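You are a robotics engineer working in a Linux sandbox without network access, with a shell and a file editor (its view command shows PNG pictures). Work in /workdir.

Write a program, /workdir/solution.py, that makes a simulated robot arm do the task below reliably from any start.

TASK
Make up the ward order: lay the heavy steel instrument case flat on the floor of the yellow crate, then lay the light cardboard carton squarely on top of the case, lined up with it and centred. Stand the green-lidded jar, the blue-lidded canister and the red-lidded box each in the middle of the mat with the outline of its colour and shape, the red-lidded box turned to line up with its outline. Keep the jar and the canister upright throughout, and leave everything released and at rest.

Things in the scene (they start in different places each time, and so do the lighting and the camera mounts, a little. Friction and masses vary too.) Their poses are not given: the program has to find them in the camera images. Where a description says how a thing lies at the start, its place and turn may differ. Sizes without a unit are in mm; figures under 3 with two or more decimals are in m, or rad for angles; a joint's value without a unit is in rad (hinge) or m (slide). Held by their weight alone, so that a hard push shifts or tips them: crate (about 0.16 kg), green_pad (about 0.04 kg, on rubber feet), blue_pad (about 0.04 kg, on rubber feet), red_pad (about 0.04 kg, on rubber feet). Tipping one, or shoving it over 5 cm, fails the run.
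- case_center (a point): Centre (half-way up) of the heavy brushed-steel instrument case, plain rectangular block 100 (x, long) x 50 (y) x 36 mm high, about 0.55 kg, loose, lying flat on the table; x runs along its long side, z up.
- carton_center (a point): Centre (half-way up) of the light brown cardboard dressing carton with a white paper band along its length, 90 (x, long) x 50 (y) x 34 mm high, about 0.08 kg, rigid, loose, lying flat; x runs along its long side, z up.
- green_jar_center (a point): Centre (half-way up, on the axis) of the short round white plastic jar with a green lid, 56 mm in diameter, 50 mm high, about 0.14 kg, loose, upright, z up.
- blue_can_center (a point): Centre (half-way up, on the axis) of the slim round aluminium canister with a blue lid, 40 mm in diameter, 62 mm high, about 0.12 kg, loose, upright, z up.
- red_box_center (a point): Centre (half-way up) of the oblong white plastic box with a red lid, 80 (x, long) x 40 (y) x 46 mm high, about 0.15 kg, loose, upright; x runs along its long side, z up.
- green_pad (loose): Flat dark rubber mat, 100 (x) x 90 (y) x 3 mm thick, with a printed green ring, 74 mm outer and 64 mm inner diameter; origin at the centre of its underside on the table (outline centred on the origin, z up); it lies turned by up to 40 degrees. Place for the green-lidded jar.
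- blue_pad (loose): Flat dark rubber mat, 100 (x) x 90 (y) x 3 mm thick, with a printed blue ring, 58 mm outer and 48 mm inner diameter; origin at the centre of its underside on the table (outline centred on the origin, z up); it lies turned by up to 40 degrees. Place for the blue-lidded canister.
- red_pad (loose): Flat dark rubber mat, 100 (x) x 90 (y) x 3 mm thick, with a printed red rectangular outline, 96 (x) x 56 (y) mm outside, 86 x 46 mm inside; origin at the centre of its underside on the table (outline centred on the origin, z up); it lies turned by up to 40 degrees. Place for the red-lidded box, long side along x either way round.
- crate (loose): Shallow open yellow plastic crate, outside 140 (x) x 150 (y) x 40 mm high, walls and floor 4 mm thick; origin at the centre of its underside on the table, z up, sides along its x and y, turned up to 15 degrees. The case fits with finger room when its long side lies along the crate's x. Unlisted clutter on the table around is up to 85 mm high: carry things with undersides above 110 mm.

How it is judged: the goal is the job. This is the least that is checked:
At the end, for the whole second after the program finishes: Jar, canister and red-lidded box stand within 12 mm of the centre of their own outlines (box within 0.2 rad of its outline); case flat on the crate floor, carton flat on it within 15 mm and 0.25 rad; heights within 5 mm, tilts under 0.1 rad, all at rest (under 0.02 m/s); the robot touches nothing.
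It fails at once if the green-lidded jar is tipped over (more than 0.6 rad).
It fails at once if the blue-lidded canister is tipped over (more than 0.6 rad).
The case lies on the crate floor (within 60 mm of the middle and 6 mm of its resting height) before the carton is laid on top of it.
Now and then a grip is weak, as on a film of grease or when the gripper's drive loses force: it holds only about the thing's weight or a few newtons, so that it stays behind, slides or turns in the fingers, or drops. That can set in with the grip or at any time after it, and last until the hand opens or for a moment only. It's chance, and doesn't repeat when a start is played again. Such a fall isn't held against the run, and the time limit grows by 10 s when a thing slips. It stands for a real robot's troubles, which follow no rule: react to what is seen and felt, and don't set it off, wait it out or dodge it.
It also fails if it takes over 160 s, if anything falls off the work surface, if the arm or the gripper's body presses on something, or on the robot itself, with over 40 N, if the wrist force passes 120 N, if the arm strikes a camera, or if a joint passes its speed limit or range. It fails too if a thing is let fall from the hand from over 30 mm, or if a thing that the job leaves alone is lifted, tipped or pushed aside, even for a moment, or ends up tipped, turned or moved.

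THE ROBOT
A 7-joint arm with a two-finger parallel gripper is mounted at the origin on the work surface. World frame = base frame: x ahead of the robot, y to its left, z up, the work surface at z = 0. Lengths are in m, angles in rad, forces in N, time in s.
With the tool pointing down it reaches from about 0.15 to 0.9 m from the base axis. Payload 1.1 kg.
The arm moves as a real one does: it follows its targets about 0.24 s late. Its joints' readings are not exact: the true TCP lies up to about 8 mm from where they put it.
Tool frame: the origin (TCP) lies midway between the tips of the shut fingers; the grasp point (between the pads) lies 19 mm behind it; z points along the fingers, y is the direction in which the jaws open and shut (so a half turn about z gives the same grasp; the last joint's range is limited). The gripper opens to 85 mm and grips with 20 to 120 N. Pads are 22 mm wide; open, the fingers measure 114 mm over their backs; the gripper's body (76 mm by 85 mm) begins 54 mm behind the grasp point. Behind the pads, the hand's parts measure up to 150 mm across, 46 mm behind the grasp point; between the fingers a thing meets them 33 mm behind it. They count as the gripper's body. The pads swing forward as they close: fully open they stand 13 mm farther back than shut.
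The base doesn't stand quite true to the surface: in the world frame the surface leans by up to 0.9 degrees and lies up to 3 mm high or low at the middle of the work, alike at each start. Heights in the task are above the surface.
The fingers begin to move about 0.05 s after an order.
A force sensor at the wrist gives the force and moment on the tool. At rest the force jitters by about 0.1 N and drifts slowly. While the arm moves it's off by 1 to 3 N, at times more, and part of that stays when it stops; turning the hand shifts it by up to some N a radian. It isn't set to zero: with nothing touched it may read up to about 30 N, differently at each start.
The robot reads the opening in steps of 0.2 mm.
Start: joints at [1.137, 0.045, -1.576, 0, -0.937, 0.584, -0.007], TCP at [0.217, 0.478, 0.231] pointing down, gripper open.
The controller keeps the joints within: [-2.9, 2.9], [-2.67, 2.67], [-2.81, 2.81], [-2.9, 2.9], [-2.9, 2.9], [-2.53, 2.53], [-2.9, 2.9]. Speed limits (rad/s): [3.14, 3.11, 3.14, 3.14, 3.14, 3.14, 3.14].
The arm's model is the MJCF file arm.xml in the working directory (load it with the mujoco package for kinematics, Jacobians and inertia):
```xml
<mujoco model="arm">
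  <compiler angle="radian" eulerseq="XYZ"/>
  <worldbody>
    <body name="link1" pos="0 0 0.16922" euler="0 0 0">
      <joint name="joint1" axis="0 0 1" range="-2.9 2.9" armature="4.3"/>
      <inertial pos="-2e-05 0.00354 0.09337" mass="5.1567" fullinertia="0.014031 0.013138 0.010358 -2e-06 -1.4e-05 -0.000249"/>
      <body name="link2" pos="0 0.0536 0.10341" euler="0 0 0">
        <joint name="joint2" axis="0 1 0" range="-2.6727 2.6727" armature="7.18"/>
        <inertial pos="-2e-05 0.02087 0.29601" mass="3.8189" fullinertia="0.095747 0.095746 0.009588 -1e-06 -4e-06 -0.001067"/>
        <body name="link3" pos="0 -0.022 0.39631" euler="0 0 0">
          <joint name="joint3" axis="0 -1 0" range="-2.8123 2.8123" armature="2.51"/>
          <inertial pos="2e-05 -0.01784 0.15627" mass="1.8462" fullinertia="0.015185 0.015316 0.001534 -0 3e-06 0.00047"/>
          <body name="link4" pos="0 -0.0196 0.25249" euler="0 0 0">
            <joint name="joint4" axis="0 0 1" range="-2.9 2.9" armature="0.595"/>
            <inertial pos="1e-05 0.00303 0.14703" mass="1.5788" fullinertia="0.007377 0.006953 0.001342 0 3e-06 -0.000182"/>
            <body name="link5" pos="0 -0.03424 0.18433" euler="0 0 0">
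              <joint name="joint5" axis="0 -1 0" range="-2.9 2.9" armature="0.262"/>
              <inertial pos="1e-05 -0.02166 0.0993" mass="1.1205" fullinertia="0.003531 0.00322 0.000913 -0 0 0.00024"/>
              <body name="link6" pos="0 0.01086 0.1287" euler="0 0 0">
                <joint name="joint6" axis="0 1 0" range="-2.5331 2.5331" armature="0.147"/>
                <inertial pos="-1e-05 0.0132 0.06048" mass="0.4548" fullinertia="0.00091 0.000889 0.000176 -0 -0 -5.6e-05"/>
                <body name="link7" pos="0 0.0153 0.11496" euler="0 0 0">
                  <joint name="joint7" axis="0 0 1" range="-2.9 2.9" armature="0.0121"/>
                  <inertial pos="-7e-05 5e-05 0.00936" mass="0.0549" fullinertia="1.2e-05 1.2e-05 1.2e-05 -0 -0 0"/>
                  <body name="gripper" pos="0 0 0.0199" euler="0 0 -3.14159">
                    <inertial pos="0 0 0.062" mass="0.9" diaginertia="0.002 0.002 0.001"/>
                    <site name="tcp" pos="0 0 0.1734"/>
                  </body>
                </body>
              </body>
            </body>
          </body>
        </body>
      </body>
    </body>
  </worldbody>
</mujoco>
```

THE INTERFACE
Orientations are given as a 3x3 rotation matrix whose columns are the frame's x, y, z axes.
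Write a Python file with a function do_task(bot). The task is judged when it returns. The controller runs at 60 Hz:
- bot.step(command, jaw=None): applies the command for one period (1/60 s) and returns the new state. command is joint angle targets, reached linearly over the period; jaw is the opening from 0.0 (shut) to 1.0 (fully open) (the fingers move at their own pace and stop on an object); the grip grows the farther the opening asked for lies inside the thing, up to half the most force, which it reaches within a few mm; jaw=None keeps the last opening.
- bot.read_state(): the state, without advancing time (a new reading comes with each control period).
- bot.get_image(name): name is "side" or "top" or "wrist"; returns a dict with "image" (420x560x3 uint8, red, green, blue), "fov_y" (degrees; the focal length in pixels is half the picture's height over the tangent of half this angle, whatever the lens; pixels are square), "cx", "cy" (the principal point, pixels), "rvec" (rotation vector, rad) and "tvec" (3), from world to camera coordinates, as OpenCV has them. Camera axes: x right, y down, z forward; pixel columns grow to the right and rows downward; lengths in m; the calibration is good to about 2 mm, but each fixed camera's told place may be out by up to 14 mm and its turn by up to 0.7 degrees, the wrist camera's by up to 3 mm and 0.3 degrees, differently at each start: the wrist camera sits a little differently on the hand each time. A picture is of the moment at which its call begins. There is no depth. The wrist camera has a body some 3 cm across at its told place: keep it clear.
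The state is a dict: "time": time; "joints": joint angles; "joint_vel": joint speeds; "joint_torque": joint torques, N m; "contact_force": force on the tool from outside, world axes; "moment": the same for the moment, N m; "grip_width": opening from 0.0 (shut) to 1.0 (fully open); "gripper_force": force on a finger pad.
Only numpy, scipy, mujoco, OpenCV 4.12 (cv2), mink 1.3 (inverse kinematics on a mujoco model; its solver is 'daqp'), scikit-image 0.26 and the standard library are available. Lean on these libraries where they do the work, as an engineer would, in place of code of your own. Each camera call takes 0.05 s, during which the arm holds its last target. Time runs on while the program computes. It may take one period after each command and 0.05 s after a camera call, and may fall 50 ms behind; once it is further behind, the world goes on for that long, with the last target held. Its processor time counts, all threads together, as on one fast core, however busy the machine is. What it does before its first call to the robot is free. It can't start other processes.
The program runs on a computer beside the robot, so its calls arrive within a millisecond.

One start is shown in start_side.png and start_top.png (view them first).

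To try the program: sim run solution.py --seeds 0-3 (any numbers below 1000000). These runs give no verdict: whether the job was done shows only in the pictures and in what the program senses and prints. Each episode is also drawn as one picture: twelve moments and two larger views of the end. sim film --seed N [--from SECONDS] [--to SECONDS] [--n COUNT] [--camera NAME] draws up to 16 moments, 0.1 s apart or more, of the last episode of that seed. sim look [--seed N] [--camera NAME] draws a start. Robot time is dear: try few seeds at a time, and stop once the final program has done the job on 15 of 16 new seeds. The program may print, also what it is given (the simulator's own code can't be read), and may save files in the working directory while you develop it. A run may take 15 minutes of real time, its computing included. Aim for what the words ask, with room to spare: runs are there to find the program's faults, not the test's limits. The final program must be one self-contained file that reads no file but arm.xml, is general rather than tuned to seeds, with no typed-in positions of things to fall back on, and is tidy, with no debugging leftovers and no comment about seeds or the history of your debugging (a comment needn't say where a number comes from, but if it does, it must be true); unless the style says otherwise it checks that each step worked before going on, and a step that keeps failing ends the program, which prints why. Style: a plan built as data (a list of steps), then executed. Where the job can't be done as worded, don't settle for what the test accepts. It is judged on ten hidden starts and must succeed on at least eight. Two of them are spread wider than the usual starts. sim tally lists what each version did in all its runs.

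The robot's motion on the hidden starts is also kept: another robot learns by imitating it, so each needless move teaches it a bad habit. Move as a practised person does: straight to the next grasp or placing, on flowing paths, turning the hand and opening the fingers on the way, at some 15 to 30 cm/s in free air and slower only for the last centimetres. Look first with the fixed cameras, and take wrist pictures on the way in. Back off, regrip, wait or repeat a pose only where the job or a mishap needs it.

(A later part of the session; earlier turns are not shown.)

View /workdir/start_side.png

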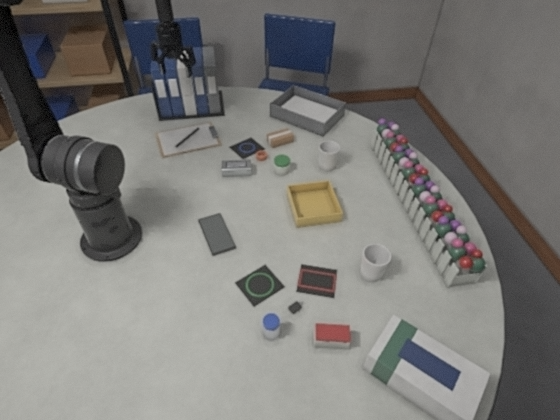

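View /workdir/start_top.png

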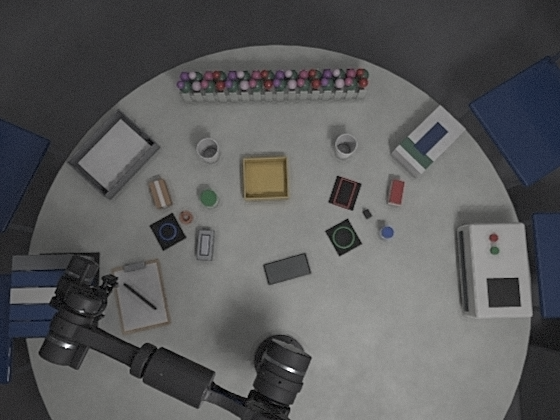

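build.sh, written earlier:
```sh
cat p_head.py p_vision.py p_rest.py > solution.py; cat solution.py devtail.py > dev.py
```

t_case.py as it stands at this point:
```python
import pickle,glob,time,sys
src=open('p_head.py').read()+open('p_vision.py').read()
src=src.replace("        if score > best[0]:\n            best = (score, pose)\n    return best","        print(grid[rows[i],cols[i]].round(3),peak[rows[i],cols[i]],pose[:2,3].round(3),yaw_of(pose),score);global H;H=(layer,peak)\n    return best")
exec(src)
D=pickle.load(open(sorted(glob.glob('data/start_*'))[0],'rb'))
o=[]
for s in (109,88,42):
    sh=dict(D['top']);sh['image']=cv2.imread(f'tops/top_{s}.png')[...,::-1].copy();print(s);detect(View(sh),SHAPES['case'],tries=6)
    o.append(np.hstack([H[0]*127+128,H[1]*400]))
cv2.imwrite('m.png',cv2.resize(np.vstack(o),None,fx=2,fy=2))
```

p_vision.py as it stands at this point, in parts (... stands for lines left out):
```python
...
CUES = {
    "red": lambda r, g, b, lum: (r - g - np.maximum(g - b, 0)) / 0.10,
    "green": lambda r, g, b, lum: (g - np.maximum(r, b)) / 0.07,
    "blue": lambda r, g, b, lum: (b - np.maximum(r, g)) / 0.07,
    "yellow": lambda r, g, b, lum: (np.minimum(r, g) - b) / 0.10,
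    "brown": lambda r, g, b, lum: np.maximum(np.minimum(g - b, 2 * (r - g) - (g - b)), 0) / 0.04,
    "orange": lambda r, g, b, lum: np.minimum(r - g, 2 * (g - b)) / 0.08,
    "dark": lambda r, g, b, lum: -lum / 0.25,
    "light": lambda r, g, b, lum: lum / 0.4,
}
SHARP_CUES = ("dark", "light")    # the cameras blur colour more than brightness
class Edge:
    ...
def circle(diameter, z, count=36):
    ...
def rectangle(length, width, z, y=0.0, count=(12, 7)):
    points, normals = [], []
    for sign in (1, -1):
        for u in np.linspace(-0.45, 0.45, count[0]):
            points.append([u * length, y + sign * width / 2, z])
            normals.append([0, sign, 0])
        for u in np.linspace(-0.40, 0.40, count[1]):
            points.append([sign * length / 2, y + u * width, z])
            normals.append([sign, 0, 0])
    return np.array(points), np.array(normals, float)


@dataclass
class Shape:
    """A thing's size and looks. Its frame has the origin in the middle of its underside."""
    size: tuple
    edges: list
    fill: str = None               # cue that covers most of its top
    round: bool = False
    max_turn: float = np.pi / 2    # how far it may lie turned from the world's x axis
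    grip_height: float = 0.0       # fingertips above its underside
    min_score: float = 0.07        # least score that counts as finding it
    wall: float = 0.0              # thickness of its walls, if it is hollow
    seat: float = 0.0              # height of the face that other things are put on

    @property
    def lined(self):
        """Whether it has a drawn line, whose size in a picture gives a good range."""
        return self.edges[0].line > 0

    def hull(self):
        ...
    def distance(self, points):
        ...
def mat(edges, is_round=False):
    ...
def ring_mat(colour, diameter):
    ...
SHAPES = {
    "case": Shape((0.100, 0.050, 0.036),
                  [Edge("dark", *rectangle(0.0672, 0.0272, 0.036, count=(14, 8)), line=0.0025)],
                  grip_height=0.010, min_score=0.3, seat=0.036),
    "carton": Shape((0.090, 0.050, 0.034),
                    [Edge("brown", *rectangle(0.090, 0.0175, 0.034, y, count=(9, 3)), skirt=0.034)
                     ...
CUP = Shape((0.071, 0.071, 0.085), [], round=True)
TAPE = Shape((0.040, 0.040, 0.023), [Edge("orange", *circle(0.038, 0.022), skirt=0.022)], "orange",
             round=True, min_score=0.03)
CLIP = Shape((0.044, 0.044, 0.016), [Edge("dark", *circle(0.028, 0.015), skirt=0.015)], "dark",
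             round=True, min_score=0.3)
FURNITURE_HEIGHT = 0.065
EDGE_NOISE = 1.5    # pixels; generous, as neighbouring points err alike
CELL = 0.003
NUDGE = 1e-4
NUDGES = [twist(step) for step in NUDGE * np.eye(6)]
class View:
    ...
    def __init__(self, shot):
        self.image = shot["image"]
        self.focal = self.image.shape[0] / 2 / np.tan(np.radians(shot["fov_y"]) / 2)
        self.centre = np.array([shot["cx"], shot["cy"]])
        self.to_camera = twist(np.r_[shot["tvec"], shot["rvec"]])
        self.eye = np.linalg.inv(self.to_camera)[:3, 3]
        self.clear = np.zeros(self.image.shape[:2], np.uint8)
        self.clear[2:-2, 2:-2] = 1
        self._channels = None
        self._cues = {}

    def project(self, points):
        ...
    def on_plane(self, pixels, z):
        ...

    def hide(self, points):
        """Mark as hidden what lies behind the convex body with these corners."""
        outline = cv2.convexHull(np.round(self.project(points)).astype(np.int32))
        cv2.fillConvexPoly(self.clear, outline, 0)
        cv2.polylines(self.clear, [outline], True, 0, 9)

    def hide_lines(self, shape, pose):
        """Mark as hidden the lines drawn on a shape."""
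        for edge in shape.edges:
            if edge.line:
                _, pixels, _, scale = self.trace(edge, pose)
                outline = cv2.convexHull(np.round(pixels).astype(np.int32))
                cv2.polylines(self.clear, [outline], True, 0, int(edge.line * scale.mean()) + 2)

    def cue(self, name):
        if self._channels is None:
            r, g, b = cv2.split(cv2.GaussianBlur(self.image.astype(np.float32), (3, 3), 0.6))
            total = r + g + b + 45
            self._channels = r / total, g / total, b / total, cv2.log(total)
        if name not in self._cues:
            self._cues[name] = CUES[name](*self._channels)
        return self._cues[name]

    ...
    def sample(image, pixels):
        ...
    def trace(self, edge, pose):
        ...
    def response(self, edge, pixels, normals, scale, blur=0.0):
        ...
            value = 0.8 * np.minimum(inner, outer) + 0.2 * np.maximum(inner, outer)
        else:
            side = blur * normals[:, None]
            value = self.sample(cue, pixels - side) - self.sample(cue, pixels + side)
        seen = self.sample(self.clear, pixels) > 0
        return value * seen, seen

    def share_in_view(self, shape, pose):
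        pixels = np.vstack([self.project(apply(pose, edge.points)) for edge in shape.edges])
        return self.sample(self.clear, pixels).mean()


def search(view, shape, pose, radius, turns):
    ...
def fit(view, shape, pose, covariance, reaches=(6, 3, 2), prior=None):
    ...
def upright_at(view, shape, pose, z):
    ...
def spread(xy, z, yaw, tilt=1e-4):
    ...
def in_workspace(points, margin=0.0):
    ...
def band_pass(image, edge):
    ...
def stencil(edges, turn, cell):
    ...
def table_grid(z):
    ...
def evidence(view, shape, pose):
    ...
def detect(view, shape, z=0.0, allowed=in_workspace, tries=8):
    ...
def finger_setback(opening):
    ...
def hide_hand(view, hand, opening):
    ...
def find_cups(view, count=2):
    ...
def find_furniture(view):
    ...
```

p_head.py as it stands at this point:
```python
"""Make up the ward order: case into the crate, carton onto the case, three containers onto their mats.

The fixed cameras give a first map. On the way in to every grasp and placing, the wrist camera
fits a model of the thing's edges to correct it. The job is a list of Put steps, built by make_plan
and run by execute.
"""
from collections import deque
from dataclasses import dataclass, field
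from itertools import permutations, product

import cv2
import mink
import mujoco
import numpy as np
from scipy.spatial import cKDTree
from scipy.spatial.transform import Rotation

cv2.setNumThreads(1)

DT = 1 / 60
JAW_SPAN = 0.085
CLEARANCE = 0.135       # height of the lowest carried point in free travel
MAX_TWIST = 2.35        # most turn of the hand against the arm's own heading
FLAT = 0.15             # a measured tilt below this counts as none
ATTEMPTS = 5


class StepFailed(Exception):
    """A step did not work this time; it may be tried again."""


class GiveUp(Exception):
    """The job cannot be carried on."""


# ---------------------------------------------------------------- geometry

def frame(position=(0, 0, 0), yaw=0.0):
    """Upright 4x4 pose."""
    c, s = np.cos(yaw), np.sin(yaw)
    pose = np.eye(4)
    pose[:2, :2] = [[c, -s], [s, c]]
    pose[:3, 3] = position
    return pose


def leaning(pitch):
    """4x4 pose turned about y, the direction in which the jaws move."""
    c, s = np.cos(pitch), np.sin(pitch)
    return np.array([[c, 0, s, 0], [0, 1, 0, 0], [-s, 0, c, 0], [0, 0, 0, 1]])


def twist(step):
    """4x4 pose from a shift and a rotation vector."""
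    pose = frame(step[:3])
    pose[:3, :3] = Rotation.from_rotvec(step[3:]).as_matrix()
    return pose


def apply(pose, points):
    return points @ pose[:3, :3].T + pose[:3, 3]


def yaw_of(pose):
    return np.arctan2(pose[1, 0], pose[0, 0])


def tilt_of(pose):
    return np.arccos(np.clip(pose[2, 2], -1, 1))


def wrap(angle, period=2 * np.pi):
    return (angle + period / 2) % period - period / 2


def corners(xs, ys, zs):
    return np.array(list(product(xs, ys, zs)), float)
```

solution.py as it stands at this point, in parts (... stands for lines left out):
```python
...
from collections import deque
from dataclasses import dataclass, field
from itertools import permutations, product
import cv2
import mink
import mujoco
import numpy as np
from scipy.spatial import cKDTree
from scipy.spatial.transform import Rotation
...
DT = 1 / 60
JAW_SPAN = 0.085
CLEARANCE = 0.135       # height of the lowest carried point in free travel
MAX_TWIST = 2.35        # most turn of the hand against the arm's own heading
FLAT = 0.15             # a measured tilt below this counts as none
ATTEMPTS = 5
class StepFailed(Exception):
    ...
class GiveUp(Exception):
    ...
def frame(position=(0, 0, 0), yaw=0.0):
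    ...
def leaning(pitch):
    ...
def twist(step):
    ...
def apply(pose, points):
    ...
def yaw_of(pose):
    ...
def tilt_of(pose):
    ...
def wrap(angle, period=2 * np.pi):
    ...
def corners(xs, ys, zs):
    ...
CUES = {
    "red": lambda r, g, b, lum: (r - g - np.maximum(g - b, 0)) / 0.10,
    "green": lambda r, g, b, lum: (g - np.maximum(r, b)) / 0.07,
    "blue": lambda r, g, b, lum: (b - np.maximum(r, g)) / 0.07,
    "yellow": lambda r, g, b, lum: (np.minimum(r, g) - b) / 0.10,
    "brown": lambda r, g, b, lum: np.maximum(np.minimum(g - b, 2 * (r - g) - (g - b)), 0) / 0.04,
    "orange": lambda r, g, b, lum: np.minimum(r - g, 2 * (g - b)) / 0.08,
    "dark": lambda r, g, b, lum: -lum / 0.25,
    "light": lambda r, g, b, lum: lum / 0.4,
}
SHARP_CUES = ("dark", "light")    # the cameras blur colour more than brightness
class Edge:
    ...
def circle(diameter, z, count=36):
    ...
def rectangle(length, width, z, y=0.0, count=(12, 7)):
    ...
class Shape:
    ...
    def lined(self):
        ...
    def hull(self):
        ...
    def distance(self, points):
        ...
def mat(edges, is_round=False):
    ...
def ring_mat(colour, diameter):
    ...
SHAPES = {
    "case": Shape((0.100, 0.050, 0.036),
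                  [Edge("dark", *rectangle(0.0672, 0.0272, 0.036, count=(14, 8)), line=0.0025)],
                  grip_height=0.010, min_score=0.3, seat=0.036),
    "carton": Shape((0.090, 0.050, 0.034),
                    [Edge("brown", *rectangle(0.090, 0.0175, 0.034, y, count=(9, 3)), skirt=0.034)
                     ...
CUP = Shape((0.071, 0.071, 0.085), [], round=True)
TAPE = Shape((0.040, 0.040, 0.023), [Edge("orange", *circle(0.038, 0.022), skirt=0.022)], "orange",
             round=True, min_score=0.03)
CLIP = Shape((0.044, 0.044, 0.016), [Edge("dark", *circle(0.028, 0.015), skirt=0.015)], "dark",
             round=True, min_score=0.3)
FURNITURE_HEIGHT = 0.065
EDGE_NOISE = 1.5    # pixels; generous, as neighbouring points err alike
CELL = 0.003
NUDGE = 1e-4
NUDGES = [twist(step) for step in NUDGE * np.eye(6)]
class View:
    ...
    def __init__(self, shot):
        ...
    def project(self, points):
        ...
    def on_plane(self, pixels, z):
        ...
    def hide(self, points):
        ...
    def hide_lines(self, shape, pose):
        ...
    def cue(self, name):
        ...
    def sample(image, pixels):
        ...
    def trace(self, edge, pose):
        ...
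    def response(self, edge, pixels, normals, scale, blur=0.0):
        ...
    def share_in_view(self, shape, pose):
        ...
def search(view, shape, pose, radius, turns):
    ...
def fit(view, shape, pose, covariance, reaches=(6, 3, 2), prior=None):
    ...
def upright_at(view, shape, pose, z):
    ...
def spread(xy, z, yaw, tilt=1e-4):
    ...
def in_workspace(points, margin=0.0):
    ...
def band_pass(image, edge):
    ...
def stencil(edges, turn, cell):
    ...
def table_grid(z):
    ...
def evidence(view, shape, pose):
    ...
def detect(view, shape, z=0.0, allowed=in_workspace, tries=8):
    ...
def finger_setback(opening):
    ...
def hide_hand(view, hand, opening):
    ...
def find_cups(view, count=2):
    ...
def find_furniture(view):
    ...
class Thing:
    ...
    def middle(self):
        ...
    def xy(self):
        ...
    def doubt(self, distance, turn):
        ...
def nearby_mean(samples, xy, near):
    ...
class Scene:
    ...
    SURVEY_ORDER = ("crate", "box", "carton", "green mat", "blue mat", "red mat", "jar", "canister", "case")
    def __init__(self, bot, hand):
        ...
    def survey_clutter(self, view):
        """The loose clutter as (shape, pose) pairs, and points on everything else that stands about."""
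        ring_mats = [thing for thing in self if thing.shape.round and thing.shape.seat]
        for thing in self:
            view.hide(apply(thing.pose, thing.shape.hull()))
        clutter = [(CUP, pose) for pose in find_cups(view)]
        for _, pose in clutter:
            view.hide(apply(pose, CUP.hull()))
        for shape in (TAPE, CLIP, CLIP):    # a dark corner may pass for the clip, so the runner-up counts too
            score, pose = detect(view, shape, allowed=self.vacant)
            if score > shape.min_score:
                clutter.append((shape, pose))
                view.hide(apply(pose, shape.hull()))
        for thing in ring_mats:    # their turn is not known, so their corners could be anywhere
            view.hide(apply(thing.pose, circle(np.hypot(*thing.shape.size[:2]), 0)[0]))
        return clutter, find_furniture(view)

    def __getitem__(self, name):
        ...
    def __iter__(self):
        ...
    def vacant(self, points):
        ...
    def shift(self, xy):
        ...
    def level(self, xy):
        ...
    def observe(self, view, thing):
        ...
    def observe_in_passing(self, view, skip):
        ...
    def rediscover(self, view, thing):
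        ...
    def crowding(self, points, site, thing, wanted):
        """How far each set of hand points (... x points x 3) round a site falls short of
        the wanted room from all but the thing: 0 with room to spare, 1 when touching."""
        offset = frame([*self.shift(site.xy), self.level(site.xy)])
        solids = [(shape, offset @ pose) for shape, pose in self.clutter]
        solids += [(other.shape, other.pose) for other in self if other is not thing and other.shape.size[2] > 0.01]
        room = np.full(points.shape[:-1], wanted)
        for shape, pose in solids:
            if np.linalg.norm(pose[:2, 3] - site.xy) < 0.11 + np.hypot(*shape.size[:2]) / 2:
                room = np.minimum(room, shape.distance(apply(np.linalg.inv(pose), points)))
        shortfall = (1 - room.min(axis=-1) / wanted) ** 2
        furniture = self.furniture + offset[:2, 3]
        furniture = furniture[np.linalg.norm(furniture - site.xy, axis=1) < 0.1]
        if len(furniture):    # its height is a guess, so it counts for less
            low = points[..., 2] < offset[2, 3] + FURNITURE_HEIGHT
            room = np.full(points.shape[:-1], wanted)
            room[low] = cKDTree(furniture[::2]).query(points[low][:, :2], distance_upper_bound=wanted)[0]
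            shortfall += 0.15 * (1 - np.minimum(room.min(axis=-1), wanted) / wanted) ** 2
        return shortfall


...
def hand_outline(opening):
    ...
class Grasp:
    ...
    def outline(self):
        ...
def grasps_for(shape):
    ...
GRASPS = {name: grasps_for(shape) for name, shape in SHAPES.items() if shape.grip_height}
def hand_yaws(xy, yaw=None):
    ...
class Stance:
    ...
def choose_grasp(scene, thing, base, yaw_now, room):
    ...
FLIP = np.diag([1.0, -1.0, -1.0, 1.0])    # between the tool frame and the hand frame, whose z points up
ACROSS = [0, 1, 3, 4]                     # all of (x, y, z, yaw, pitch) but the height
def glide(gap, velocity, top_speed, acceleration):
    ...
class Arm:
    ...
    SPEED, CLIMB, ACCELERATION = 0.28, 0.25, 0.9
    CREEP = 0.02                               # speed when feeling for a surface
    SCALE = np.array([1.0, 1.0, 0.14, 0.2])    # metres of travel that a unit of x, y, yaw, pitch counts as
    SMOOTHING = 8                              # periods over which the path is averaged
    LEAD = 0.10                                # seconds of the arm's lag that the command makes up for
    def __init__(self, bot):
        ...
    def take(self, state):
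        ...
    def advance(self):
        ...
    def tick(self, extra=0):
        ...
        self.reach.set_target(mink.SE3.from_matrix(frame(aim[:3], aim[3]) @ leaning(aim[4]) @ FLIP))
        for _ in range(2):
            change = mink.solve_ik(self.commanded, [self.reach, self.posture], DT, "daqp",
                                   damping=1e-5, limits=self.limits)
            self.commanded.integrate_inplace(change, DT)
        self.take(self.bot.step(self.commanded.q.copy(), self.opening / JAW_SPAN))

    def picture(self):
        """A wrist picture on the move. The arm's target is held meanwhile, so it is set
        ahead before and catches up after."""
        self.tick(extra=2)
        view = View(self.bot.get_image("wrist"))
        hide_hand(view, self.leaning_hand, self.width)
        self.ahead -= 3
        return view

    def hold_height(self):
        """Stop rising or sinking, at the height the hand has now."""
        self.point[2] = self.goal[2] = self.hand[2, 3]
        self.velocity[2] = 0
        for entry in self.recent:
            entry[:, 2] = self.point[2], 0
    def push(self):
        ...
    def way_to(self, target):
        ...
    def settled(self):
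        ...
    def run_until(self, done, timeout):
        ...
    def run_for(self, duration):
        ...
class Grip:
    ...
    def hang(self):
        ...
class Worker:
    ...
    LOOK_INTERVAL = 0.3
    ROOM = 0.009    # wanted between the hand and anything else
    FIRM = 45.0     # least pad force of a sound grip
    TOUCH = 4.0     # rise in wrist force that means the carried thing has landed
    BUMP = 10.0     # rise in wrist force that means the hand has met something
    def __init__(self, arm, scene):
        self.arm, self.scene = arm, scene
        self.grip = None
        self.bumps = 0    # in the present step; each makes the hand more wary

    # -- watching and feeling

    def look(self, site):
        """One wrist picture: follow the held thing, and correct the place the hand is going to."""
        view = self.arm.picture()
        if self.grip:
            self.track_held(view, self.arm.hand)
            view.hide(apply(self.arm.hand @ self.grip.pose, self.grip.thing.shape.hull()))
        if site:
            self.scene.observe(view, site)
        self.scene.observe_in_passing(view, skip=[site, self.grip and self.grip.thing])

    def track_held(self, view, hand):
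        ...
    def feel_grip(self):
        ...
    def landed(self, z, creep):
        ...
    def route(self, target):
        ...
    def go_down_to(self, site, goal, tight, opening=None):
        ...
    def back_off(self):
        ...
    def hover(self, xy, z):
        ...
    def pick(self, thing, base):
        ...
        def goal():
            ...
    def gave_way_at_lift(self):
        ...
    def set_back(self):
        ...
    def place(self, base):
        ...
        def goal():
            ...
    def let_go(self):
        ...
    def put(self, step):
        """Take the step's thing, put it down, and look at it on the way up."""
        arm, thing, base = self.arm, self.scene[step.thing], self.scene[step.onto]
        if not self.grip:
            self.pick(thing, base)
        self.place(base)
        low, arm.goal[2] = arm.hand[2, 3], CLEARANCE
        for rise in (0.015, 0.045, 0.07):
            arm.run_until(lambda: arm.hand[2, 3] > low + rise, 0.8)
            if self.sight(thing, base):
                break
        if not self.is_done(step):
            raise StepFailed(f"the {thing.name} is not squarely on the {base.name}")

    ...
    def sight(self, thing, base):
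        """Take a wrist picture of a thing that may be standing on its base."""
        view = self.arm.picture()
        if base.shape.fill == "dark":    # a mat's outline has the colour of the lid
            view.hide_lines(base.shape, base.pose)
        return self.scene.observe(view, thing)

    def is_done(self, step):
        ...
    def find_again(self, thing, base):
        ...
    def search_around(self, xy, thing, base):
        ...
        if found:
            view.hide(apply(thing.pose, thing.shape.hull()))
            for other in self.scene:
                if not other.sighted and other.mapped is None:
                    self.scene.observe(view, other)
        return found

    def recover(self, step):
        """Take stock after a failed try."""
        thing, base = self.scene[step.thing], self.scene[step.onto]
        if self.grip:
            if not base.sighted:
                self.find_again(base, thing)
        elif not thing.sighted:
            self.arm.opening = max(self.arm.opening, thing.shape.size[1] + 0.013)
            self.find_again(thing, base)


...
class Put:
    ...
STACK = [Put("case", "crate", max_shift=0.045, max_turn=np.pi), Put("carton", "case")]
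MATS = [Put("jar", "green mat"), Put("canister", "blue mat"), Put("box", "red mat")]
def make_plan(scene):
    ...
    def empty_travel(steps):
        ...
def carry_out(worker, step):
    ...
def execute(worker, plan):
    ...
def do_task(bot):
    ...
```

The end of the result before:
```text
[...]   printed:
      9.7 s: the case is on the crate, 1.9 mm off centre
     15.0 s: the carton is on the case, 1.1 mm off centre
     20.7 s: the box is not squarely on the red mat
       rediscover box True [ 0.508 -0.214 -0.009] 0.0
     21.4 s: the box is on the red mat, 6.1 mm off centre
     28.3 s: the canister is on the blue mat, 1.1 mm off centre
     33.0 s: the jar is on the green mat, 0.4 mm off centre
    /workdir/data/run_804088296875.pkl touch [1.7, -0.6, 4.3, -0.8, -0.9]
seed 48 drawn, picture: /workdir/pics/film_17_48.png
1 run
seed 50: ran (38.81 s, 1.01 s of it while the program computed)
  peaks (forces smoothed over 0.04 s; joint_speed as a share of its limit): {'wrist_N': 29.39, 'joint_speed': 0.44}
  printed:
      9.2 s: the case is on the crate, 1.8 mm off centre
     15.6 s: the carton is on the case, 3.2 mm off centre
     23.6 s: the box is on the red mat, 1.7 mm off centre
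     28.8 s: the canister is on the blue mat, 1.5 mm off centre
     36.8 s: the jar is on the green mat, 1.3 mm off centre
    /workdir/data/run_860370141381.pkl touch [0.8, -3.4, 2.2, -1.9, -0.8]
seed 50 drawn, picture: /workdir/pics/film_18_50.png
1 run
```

```bash
cd /workdir; python rep.py data/run_763643927907.pkl 0 14| head -24; cp m.png m1.png; cp g.png g1.png; python rep.py data/run_804088296875.pkl 20 40| sed -n '/ 1[5-9]\.\| 2[01]\./p;/gaps/p'; python -c "
import cv2,numpy as np
cv2.imwrite('m.png',np.vstack([cv2.imread('m1.png'),cv2.imread('m.png')]))"
```

View /workdir/m.png

View /workdir/g1.png

```text
gaps []
2 1.41 z220 green mat True [441.3 453.7  -5.8] d [ 4.7  0.8 -5.8] yaw 0.000 [1.  0.5 2. ]
4 2.62 z147 case True [636.6 290.3  -9.2] d [-3.2  0.2 -3.5] yaw 0.678 [0.5 0.9 2.1]
5 2.92 z134 case True [635.7 291.   -9.6] d [-0.9  0.7 -0.4] yaw 0.677 [0.4 0.3 1.6]
6 3.24 z97 case True [635.3 291.7  -9.6] d [-0.4  0.7  0. ] yaw 0.675 [0.3 0.2 1.2]
7 4.51      held case True [ 18.8  -1.4 -13.6] [0.  0.  0.7]
8 5.11      held case True [ 18.6  -1.4 -13.6] [0.  0.  0.6]
9 5.72      held case True [ 18.8  -1.4 -13.6] [0.  0.  0.6]
9 5.72 z148 crate True [637.3 -84.9  -8.4] d [-8.3  4.2 -0.3] yaw -0.142 [1.9 1.2 4.9]
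10 6.04      held case True [ 18.9  -1.4 -13.6] [0.  0.  0.6]
10 6.04 z148 crate True [635.8 -86.2  -8.4] d [-1.5 -1.3  0. ] yaw -0.141 [1.7 2.3 4.9]
11 6.36      held case True [ 18.6  -1.4 -13.6] [0.  0.  0.6]
11 6.36 z121 crate True [635.2 -85.3  -8.4] d [-0.5  0.9  0. ] yaw -0.140 [0.8 0.4 1. ]
   halt t=7.31 height -0.6
12 7.84 z29 case True [636.8 -85.4  -3.9] d [1.1 0.  0.5] yaw -0.138 [0.2 0.1 0.8]
15 9.34 z138 carton False [ 509.8 -472.2   -8. ] d [0. 0. 0.] yaw 0.639 [10. 10.  4.]
15 9.34 z138 jar True [ 477.7 -182.5   -8. ] d [-3.2  7.   0.2] yaw 0.000 [1.  1.2 1.9]
16 9.66 z138 carton True [ 504.1 -466.8   -8. ] d [-3.1  1.   0. ] yaw 0.635 [0.8 0.3 1.8]
17 9.97 z131 carton True [ 504.3 -466.4   -8. ] d [0.2 0.4 0. ] yaw 0.634 [0.6 0.2 1.6]
18 10.29 z64 carton True [ 504.5 -466.8   -8. ] d [ 0.1 -0.4 -0. ] yaw 0.635 [0.5 0.2 0.9]
19 11.59      held carton True [ -0.7  -1.5 -11.8] [0.  0.  0.1]
20 12.19      held carton True [ -0.5  -1.5 -11.8] [0.  0.  0.2]
21 12.81      held carton True [ -1.1  -1.6 -11.8] [0.  0.  0.1]
21 12.81 z151 case True [636.6 -83.1  -3.2] d [-0.1  2.2  0.7] yaw -0.141 [0.4 0.5 1.1]
gaps [(np.float64(21.78), np.float64(0.417))]
27 15.92 z137 box True [ 609.2 -300.9   -8.4] d [1.4 0.8 0.5] yaw -0.370 [0.8 0.9 1.9]
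28 16.23 z137 box True [ 609.6 -301.9   -8.4] d [ 0.5 -1.  -0. ] yaw -0.366 [0.5 0.4 1.7]
29 16.55 z123 box True [ 610.  -302.4   -8.4] d [ 0.3 -0.5  0. ] yaw -0.366 [0.3 0.2 1.5]
30 16.87 z56 box True [ 610.3 -302.4   -8.4] d [ 0.4 -0.   0. ] yaw -0.365 [0.5 0.2 1.5]
31 17.95      held box True [ -1.2   1.1 -19.5] [0. 0. 0.]
31 17.95 z66 red mat False [ 508.  -208.    -9.6] d [0. 0. 0.] yaw 0.570 [0.3 0.4 1.3]
32 18.32      held box True [ -1.3   1.2 -19.5] [ 0.   0.  -0.1]
32 18.32 z142 red mat False [ 508.  -208.    -9.6] d [0. 0. 0.] yaw 0.570 [0.3 0.4 1.3]
33 18.63      held box True [ -0.4   0.9 -19.5] [ 0.  0. -0.]
33 18.63 z152 red mat False [ 508.  -208.    -9.6] d [0. 0. 0.] yaw 0.570 [0.3 0.4 1.3]
34 18.95      held box True [ -1.1   1.2 -19.5] [ 0.   0.  -0.1]
34 18.95 z151 red mat False [ 508.  -208.    -9.6] d [0. 0. 0.] yaw 0.570 [0.3 0.4 1.3]
35 19.27      held box True [ -1.5   1.3 -19.5] [ 0.   0.  -0.1]
35 19.27 z96 red mat False [ 508.  -208.    -9.6] d [0. 0. 0.] yaw 0.570 [0.3 0.4 1.3]
36 20.43 z36 box False [ 508.6 -208.8   -6.6] d [0. 0. 0.] yaw 0.572 [4. 4. 4.]
37 20.58 z69 box False [ 508.6 -208.8   -6.6] d [0. 0. 0.] yaw 0.572 [4. 4. 4.]
38 20.68 z93 box False [ 508.6 -208.8   -6.6] d [0. 0. 0.] yaw 0.572 [4. 4. 4.]
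39 21.37 z153 box True [ 507.9 -214.1   -8.8] d [-0.8 -5.3 -2.2] yaw 0.576 [2. 2. 4.]
40 21.80 z155 canister False [ 339.6 -250.4   -8.1] d [0. 0. 0.] yaw 0.000 [10. 10.  4.]
```

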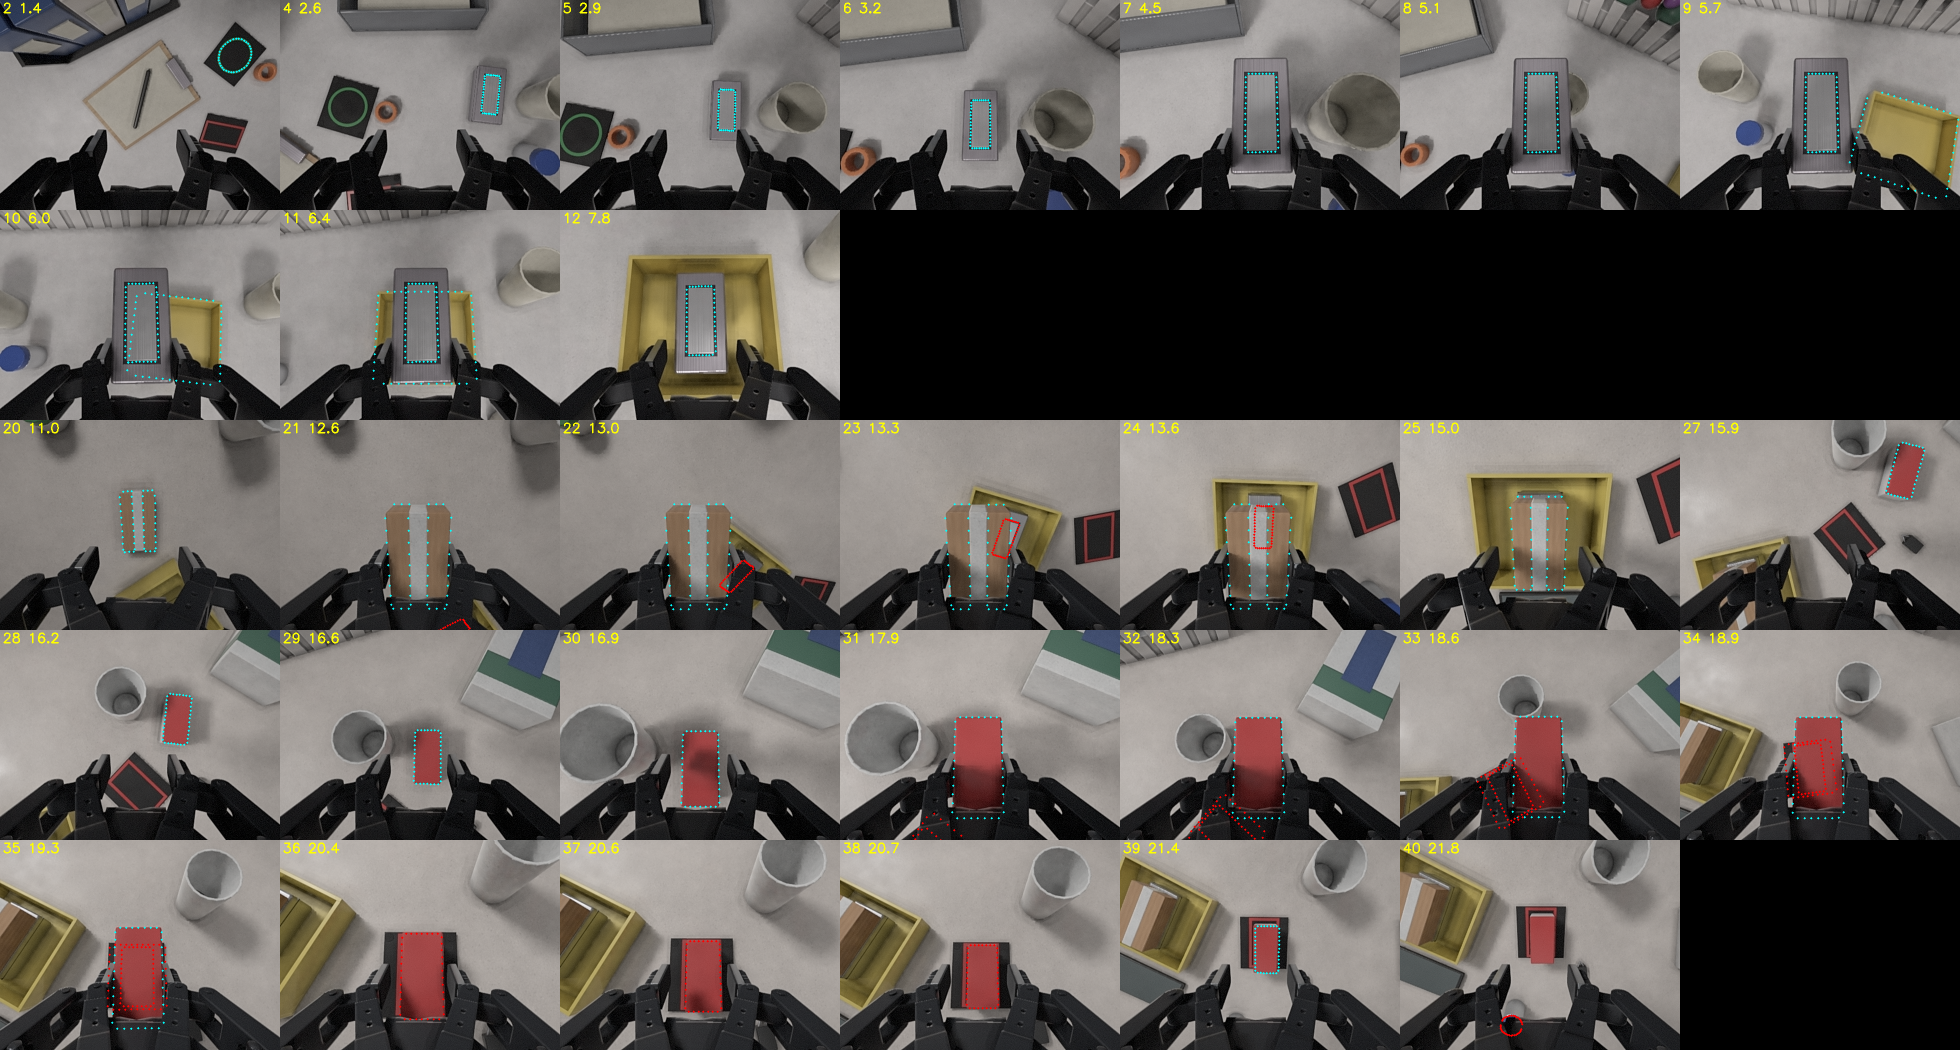

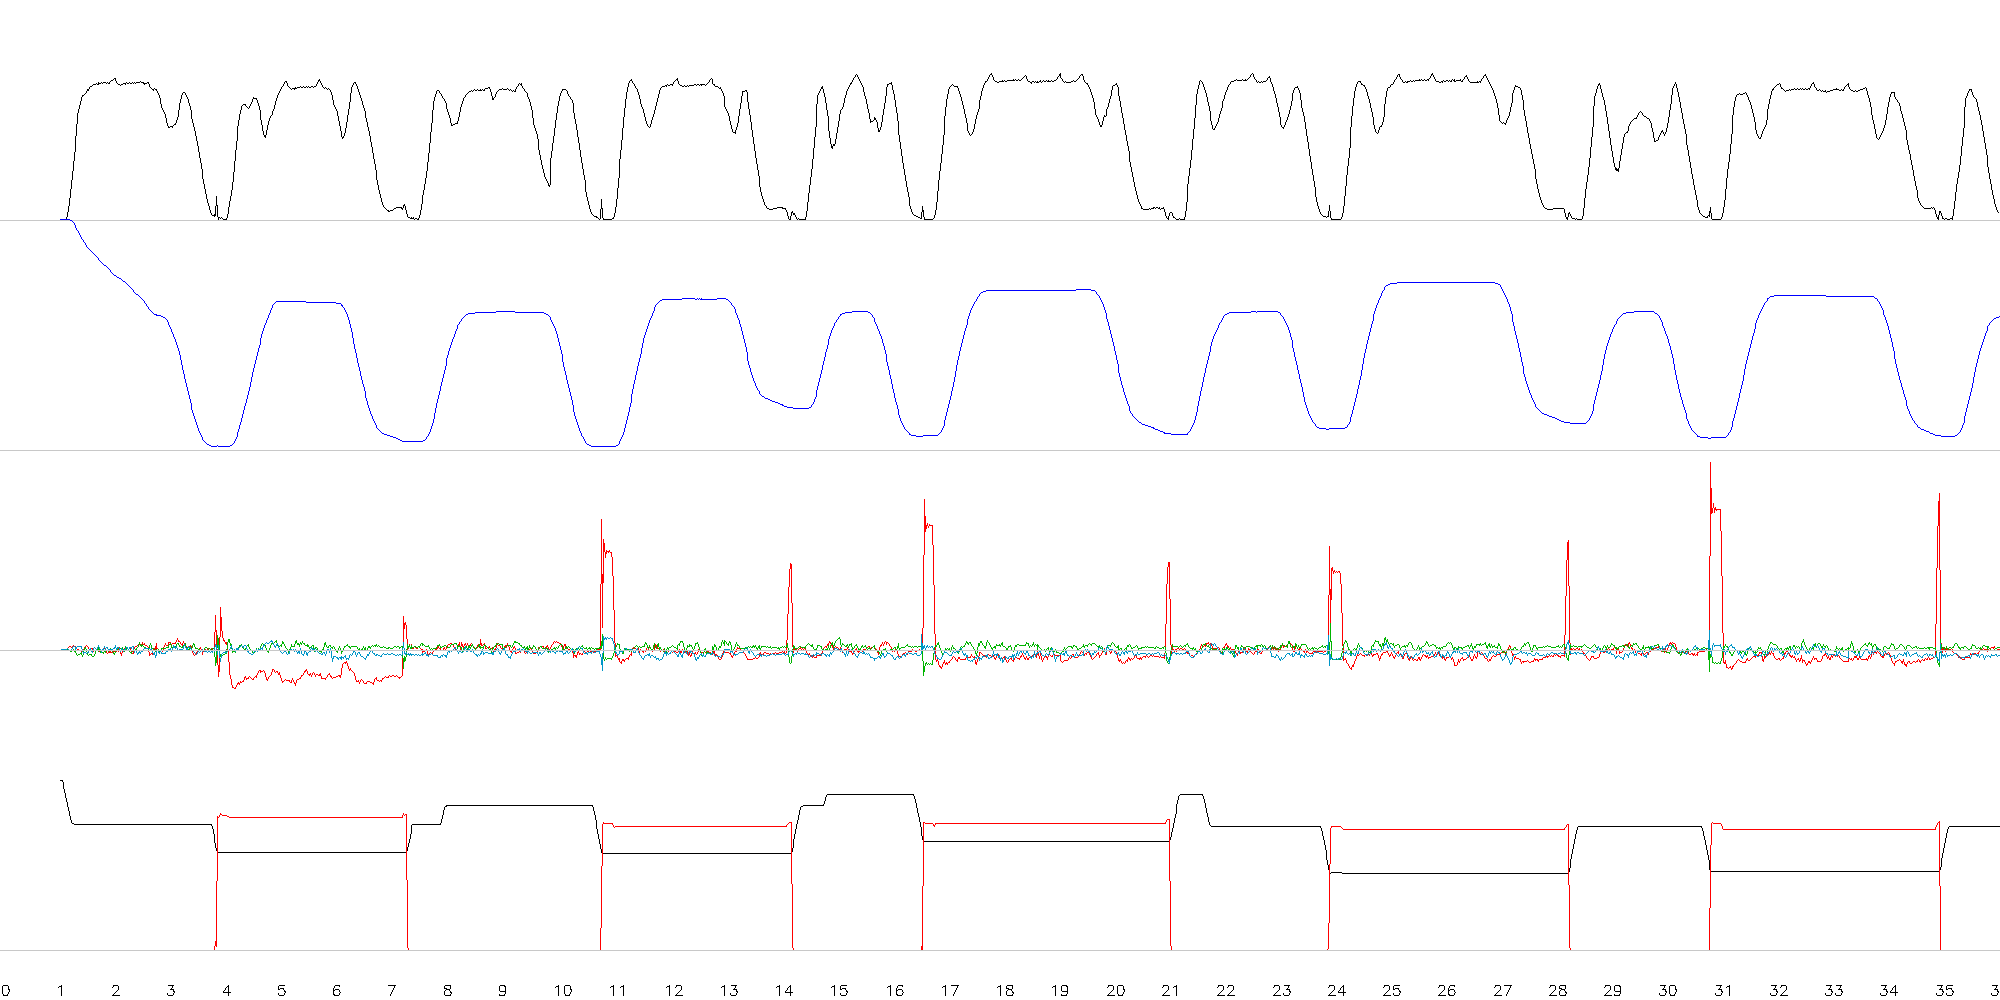

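```bash
cd /workdir; python - <<'E'
def sub(s,a,b):
    assert a in s,a
    return s.replace(a,b)
s=open('p_vision.py').read()
s=sub(s,'''    def share_in_view(''','''    def shows_top(self, shape, pose):
        """Whether the whole top of the shape at this pose has its colour."""
        rim = shape.edges[0].points
        pixels = self.project(apply(pose, np.vstack([rim * [size, size, 1] for size in (0.85, 0.5)])))
        seen = self.sample(self.clear, pixels) > 0
        return seen.mean() > 0.6 and np.mean(self.sample(self.cue(shape.fill), pixels)[seen] > 0.4) > 0.95

    def share_in_view(''')
s=sub(s,'''    def hide_lines(self, shape, pose):
        """Mark as hidden the lines drawn on a shape."""
''','''    def without(self, shape, pose):
        """This view with a thing, and what is behind it, hidden."""
        view = copy(self)
        view.clear = self.clear.copy()
        view.hide(apply(pose, shape.hull()))
        return view

    def without_lines(self, shape, pose):
        """This view with the lines drawn on a thing hidden."""
        view = copy(self)
        view.clear = self.clear.copy()
''')
s=sub(s,'''cv2.polylines(self.clear, [outline], True, 0, int(edge.line * scale.mean()) + 2)
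''','''cv2.polylines(view.clear, [outline], True, 0, int(edge.line * scale.mean()) + 2)
        return view
''')
s=sub(s,'''        self._channels = None
        self._cues = {}
''','''        r, g, b = cv2.split(cv2.GaussianBlur(shot["image"].astype(np.float32), (3, 3), 0.6))
        total = r + g + b + 45
        self._channels = r / total, g / total, b / total, cv2.log(total)
        self._cues = {}
''')
i=s.index('        if self._channels is None:');j=s.index('        if name not in self._cues');s=s[:i]+s[j:]
s=sub(s,'''        self.image = shot["image"]
''','''        self.image = shot["image"]
''')
s=sub(s,'''    @property
    def lined(self):''','''    @property
    def is_mat(self):
        return self.size[2] < 0.01

    @property
    def lined(self):''')
open('p_vision.py','w').write(s)
h=open('p_head.py').read();h=sub(h,'from dataclasses','from copy import copy\nfrom dataclasses');open('p_head.py','w').write(h)
s=open('p_rest.py').read()
s=sub(s,'thing.shape.round and thing.shape.seat]','thing.shape.round and thing.shape.is_mat]')
s=sub(s,'and other.shape.size[2] > 0.01]','and not other.shape.is_mat]')
s=sub(s,'''        view = self.arm.picture()
        if self.grip:
            self.track_held(view, self.arm.hand)
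            view.hide(apply(self.arm.hand @ self.grip.pose, self.grip.thing.shape.hull()))
        if site:
            self.scene.observe(view, site)
        self.scene.observe_in_passing(view, skip=[site, self.grip and self.grip.thing])
''','''        view = self.picture()
        if site:
            self.scene.observe(view, site)
        if self.base is not site and view.share_in_view(self.base.shape, self.base.pose) > 0.7:
            self.scene.observe(view, self.base)
        self.scene.observe_in_passing(view, skip=[site, self.base, self.grip and self.grip.thing])
''')
s=sub(s,'''    def look(self, site):
        """One wrist picture: follow the held thing, and correct the place the hand is going to."""''','''    def picture(self):
        """A wrist picture, with the held thing first measured in it and then hidden."""
        view = self.arm.picture()
        if not self.grip:
            return view
        self.track_held(view, self.arm.hand)
        return view.without(self.grip.thing.shape, self.arm.hand @ self.grip.pose)

    def look(self, site):
        """Correct the place the hand is going to, and the present step's base if it shows."""''')
s=sub(s,'''        self.bumps = 0    # in the present step; each makes the hand more wary
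''','''        self.base = None    # what the present step's thing goes on
        self.bumps = 0      # in the present step; each makes the hand more wary
''')
s=sub(s,'''        if not self.grip:
            self.pick(thing, base)''','''        self.base = base
        if not self.grip:
            self.pick(thing, base)''')
s=sub(s,'''        view = self.arm.picture()
        if base.shape.fill == "dark":    # a mat's outline has the colour of the lid
            view.hide_lines(base.shape, base.pose)
        return self.scene.observe(view, thing)
''','''        view = self.picture()
        if not base.shape.is_mat:
            return self.scene.observe(view, thing)
        # The mat's outline has the colour of the lid, and the two may run together in the picture.
        self.scene.observe(view.without(thing.shape, thing.pose), base)
        if not self.scene.observe(view.without_lines(base.shape, base.pose), thing):
            thing.sighted = view.shows_top(thing.shape, thing.pose)
        return thing.sighted
''')
i=s.index('        view = self.arm.picture()\n        if self.grip:\n            view.hide(');j=s.index('    def recover(')
s=s[:i]+'''        view = self.picture()
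        found = self.scene.rediscover(view, thing) or (
            base.shape.is_mat and self.scene.rediscover(view.without_lines(base.shape, base.pose), thing))
        if found:
            for other in self.scene:
                if not other.sighted and other.mapped is None:
                    self.scene.observe(view.without(thing.shape, thing.pose), other)
        return found

'''+s[j:]
open('p_rest.py','w').write(s)
E
cat > inject.py <<'E'

_step=_Rec.step
def _istep(s,c,jaw=None):
    st=s.log[-1][2] if s.log else None
    if st is not None:
        if not hasattr(s,'t0'): s.t0=None;s.done=set();s.until=0;s.rng=np.random.default_rng(_tm.time_ns()%99999)
        g=_W[0].grip if _W else None
        if g and g.thing.name not in s.done and g.thing.name in DROP:
            b=_W[0].base;a=_W[0].arm
            if s.t0 is None: s.t0=s.rng.uniform(.1,1.)
            if 1-np.linalg.norm(a.hand[:2,3]-b.xy)/np.linalg.norm(g.origin[:2]-b.xy)>min(s.t0,.93):
                print('   INJECT',g.thing.name,round(st['time'],1),round(s.t0,2));s.done.add(g.thing.name);s.t0=None;s.until=st['time']+.2;s.j=st['grip_width']+.03
        if st['time']<s.until: jaw=s.j
    return _step(s,c,jaw)
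_Rec.step=_istep;_W=[];_wi=Worker.__init__
def _init(self,*a): _wi(self,*a);_W[:]=[self]
Worker.__init__=_init
DROP=('case','carton','jar','canister','box')
E
echo 'cat dev.py inject.py > devdrop.py' >> build.sh; sh build.sh; sim run devdrop.py --seeds 11-13
```

```text
seed 11: ran (25.46 s, 1.24 s of it while the program computed)
  peaks (forces smoothed over 0.04 s; joint_speed as a share of its limit): {'wrist_N': 26.02, 'joint_speed': 0.35}
  printed:
       INJECT case 5.3 0.72
      5.7 s: the case slipped out of the fingers
       rediscover case True [ 0.446 -0.01  -0.007] 0.0
      6.6 s: the case is on the crate, 32.0 mm off centre
       INJECT carton 10.8 0.55
     11.2 s: the carton slipped out of the fingers
       rediscover carton True [ 0.5    0.056 -0.003] 0.0
     15.3 s: the hand met something above the carton
     18.4 s: the hand met something above the carton
     21.2 s: the hand met something above the carton
     23.9 s: the hand met something above the carton
    Stopped: could not put the carton on the case in 5 tries.
    /workdir/data/run_958954770844.pkl touch [11.0, 2.7, 2.9, 2.5]
seed 12: ran (19.33 s, 1.4 s of it while the program computed)
  peaks (forces smoothed over 0.04 s; joint_speed as a share of its limit): {'wrist_N': 82.04, 'joint_speed': 0.32}
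  printed:
       INJECT case 5.5 0.98
      5.8 s: the case slipped out of the fingers
       rediscover case True [ 0.534 -0.021  0.025] 0.0
      9.9 s: the grip on the case gave way
       rediscover case True [ 0.532 -0.022 -0.006] 0.0
     12.6 s: the hand met something above the case
     15.2 s: the hand met something above the case
     17.8 s: the hand met something above the case
    Stopped: could not put the case on the crate in 5 tries.
    /workdir/data/run_945609274029.pkl touch [-95.3, -7.1, 5.0, 5.6, 5.5]
seed 13: ran (13.74 s, 1.32 s of it while the program computed)
  peaks (forces smoothed over 0.04 s; joint_speed as a share of its limit): {'wrist_N': 22.17, 'joint_speed': 0.16}
  printed:
       INJECT case 5.0 0.35
      5.3 s: the case slipped out of the fingers
       rediscover case True [0.538 0.197 0.006] 0.0
      8.5 s: the fingers closed to 38 mm, not on the case
      9.4 s: the fingers closed to 38 mm, not on the case
     10.3 s: the fingers closed to 38 mm, not on the case
     11.3 s: the fingers closed to 38 mm, not on the case
    Stopped: could not put the case on the crate in 5 tries.
    /workdir/data/run_939144239495.pkl touch []
seed 11 drawn, picture: /workdir/pics/film_21_11.png
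seed 12 drawn, picture: /workdir/pics/film_21_12.png
seed 13 drawn, picture: /workdir/pics/film_21_13.png
3 run
```

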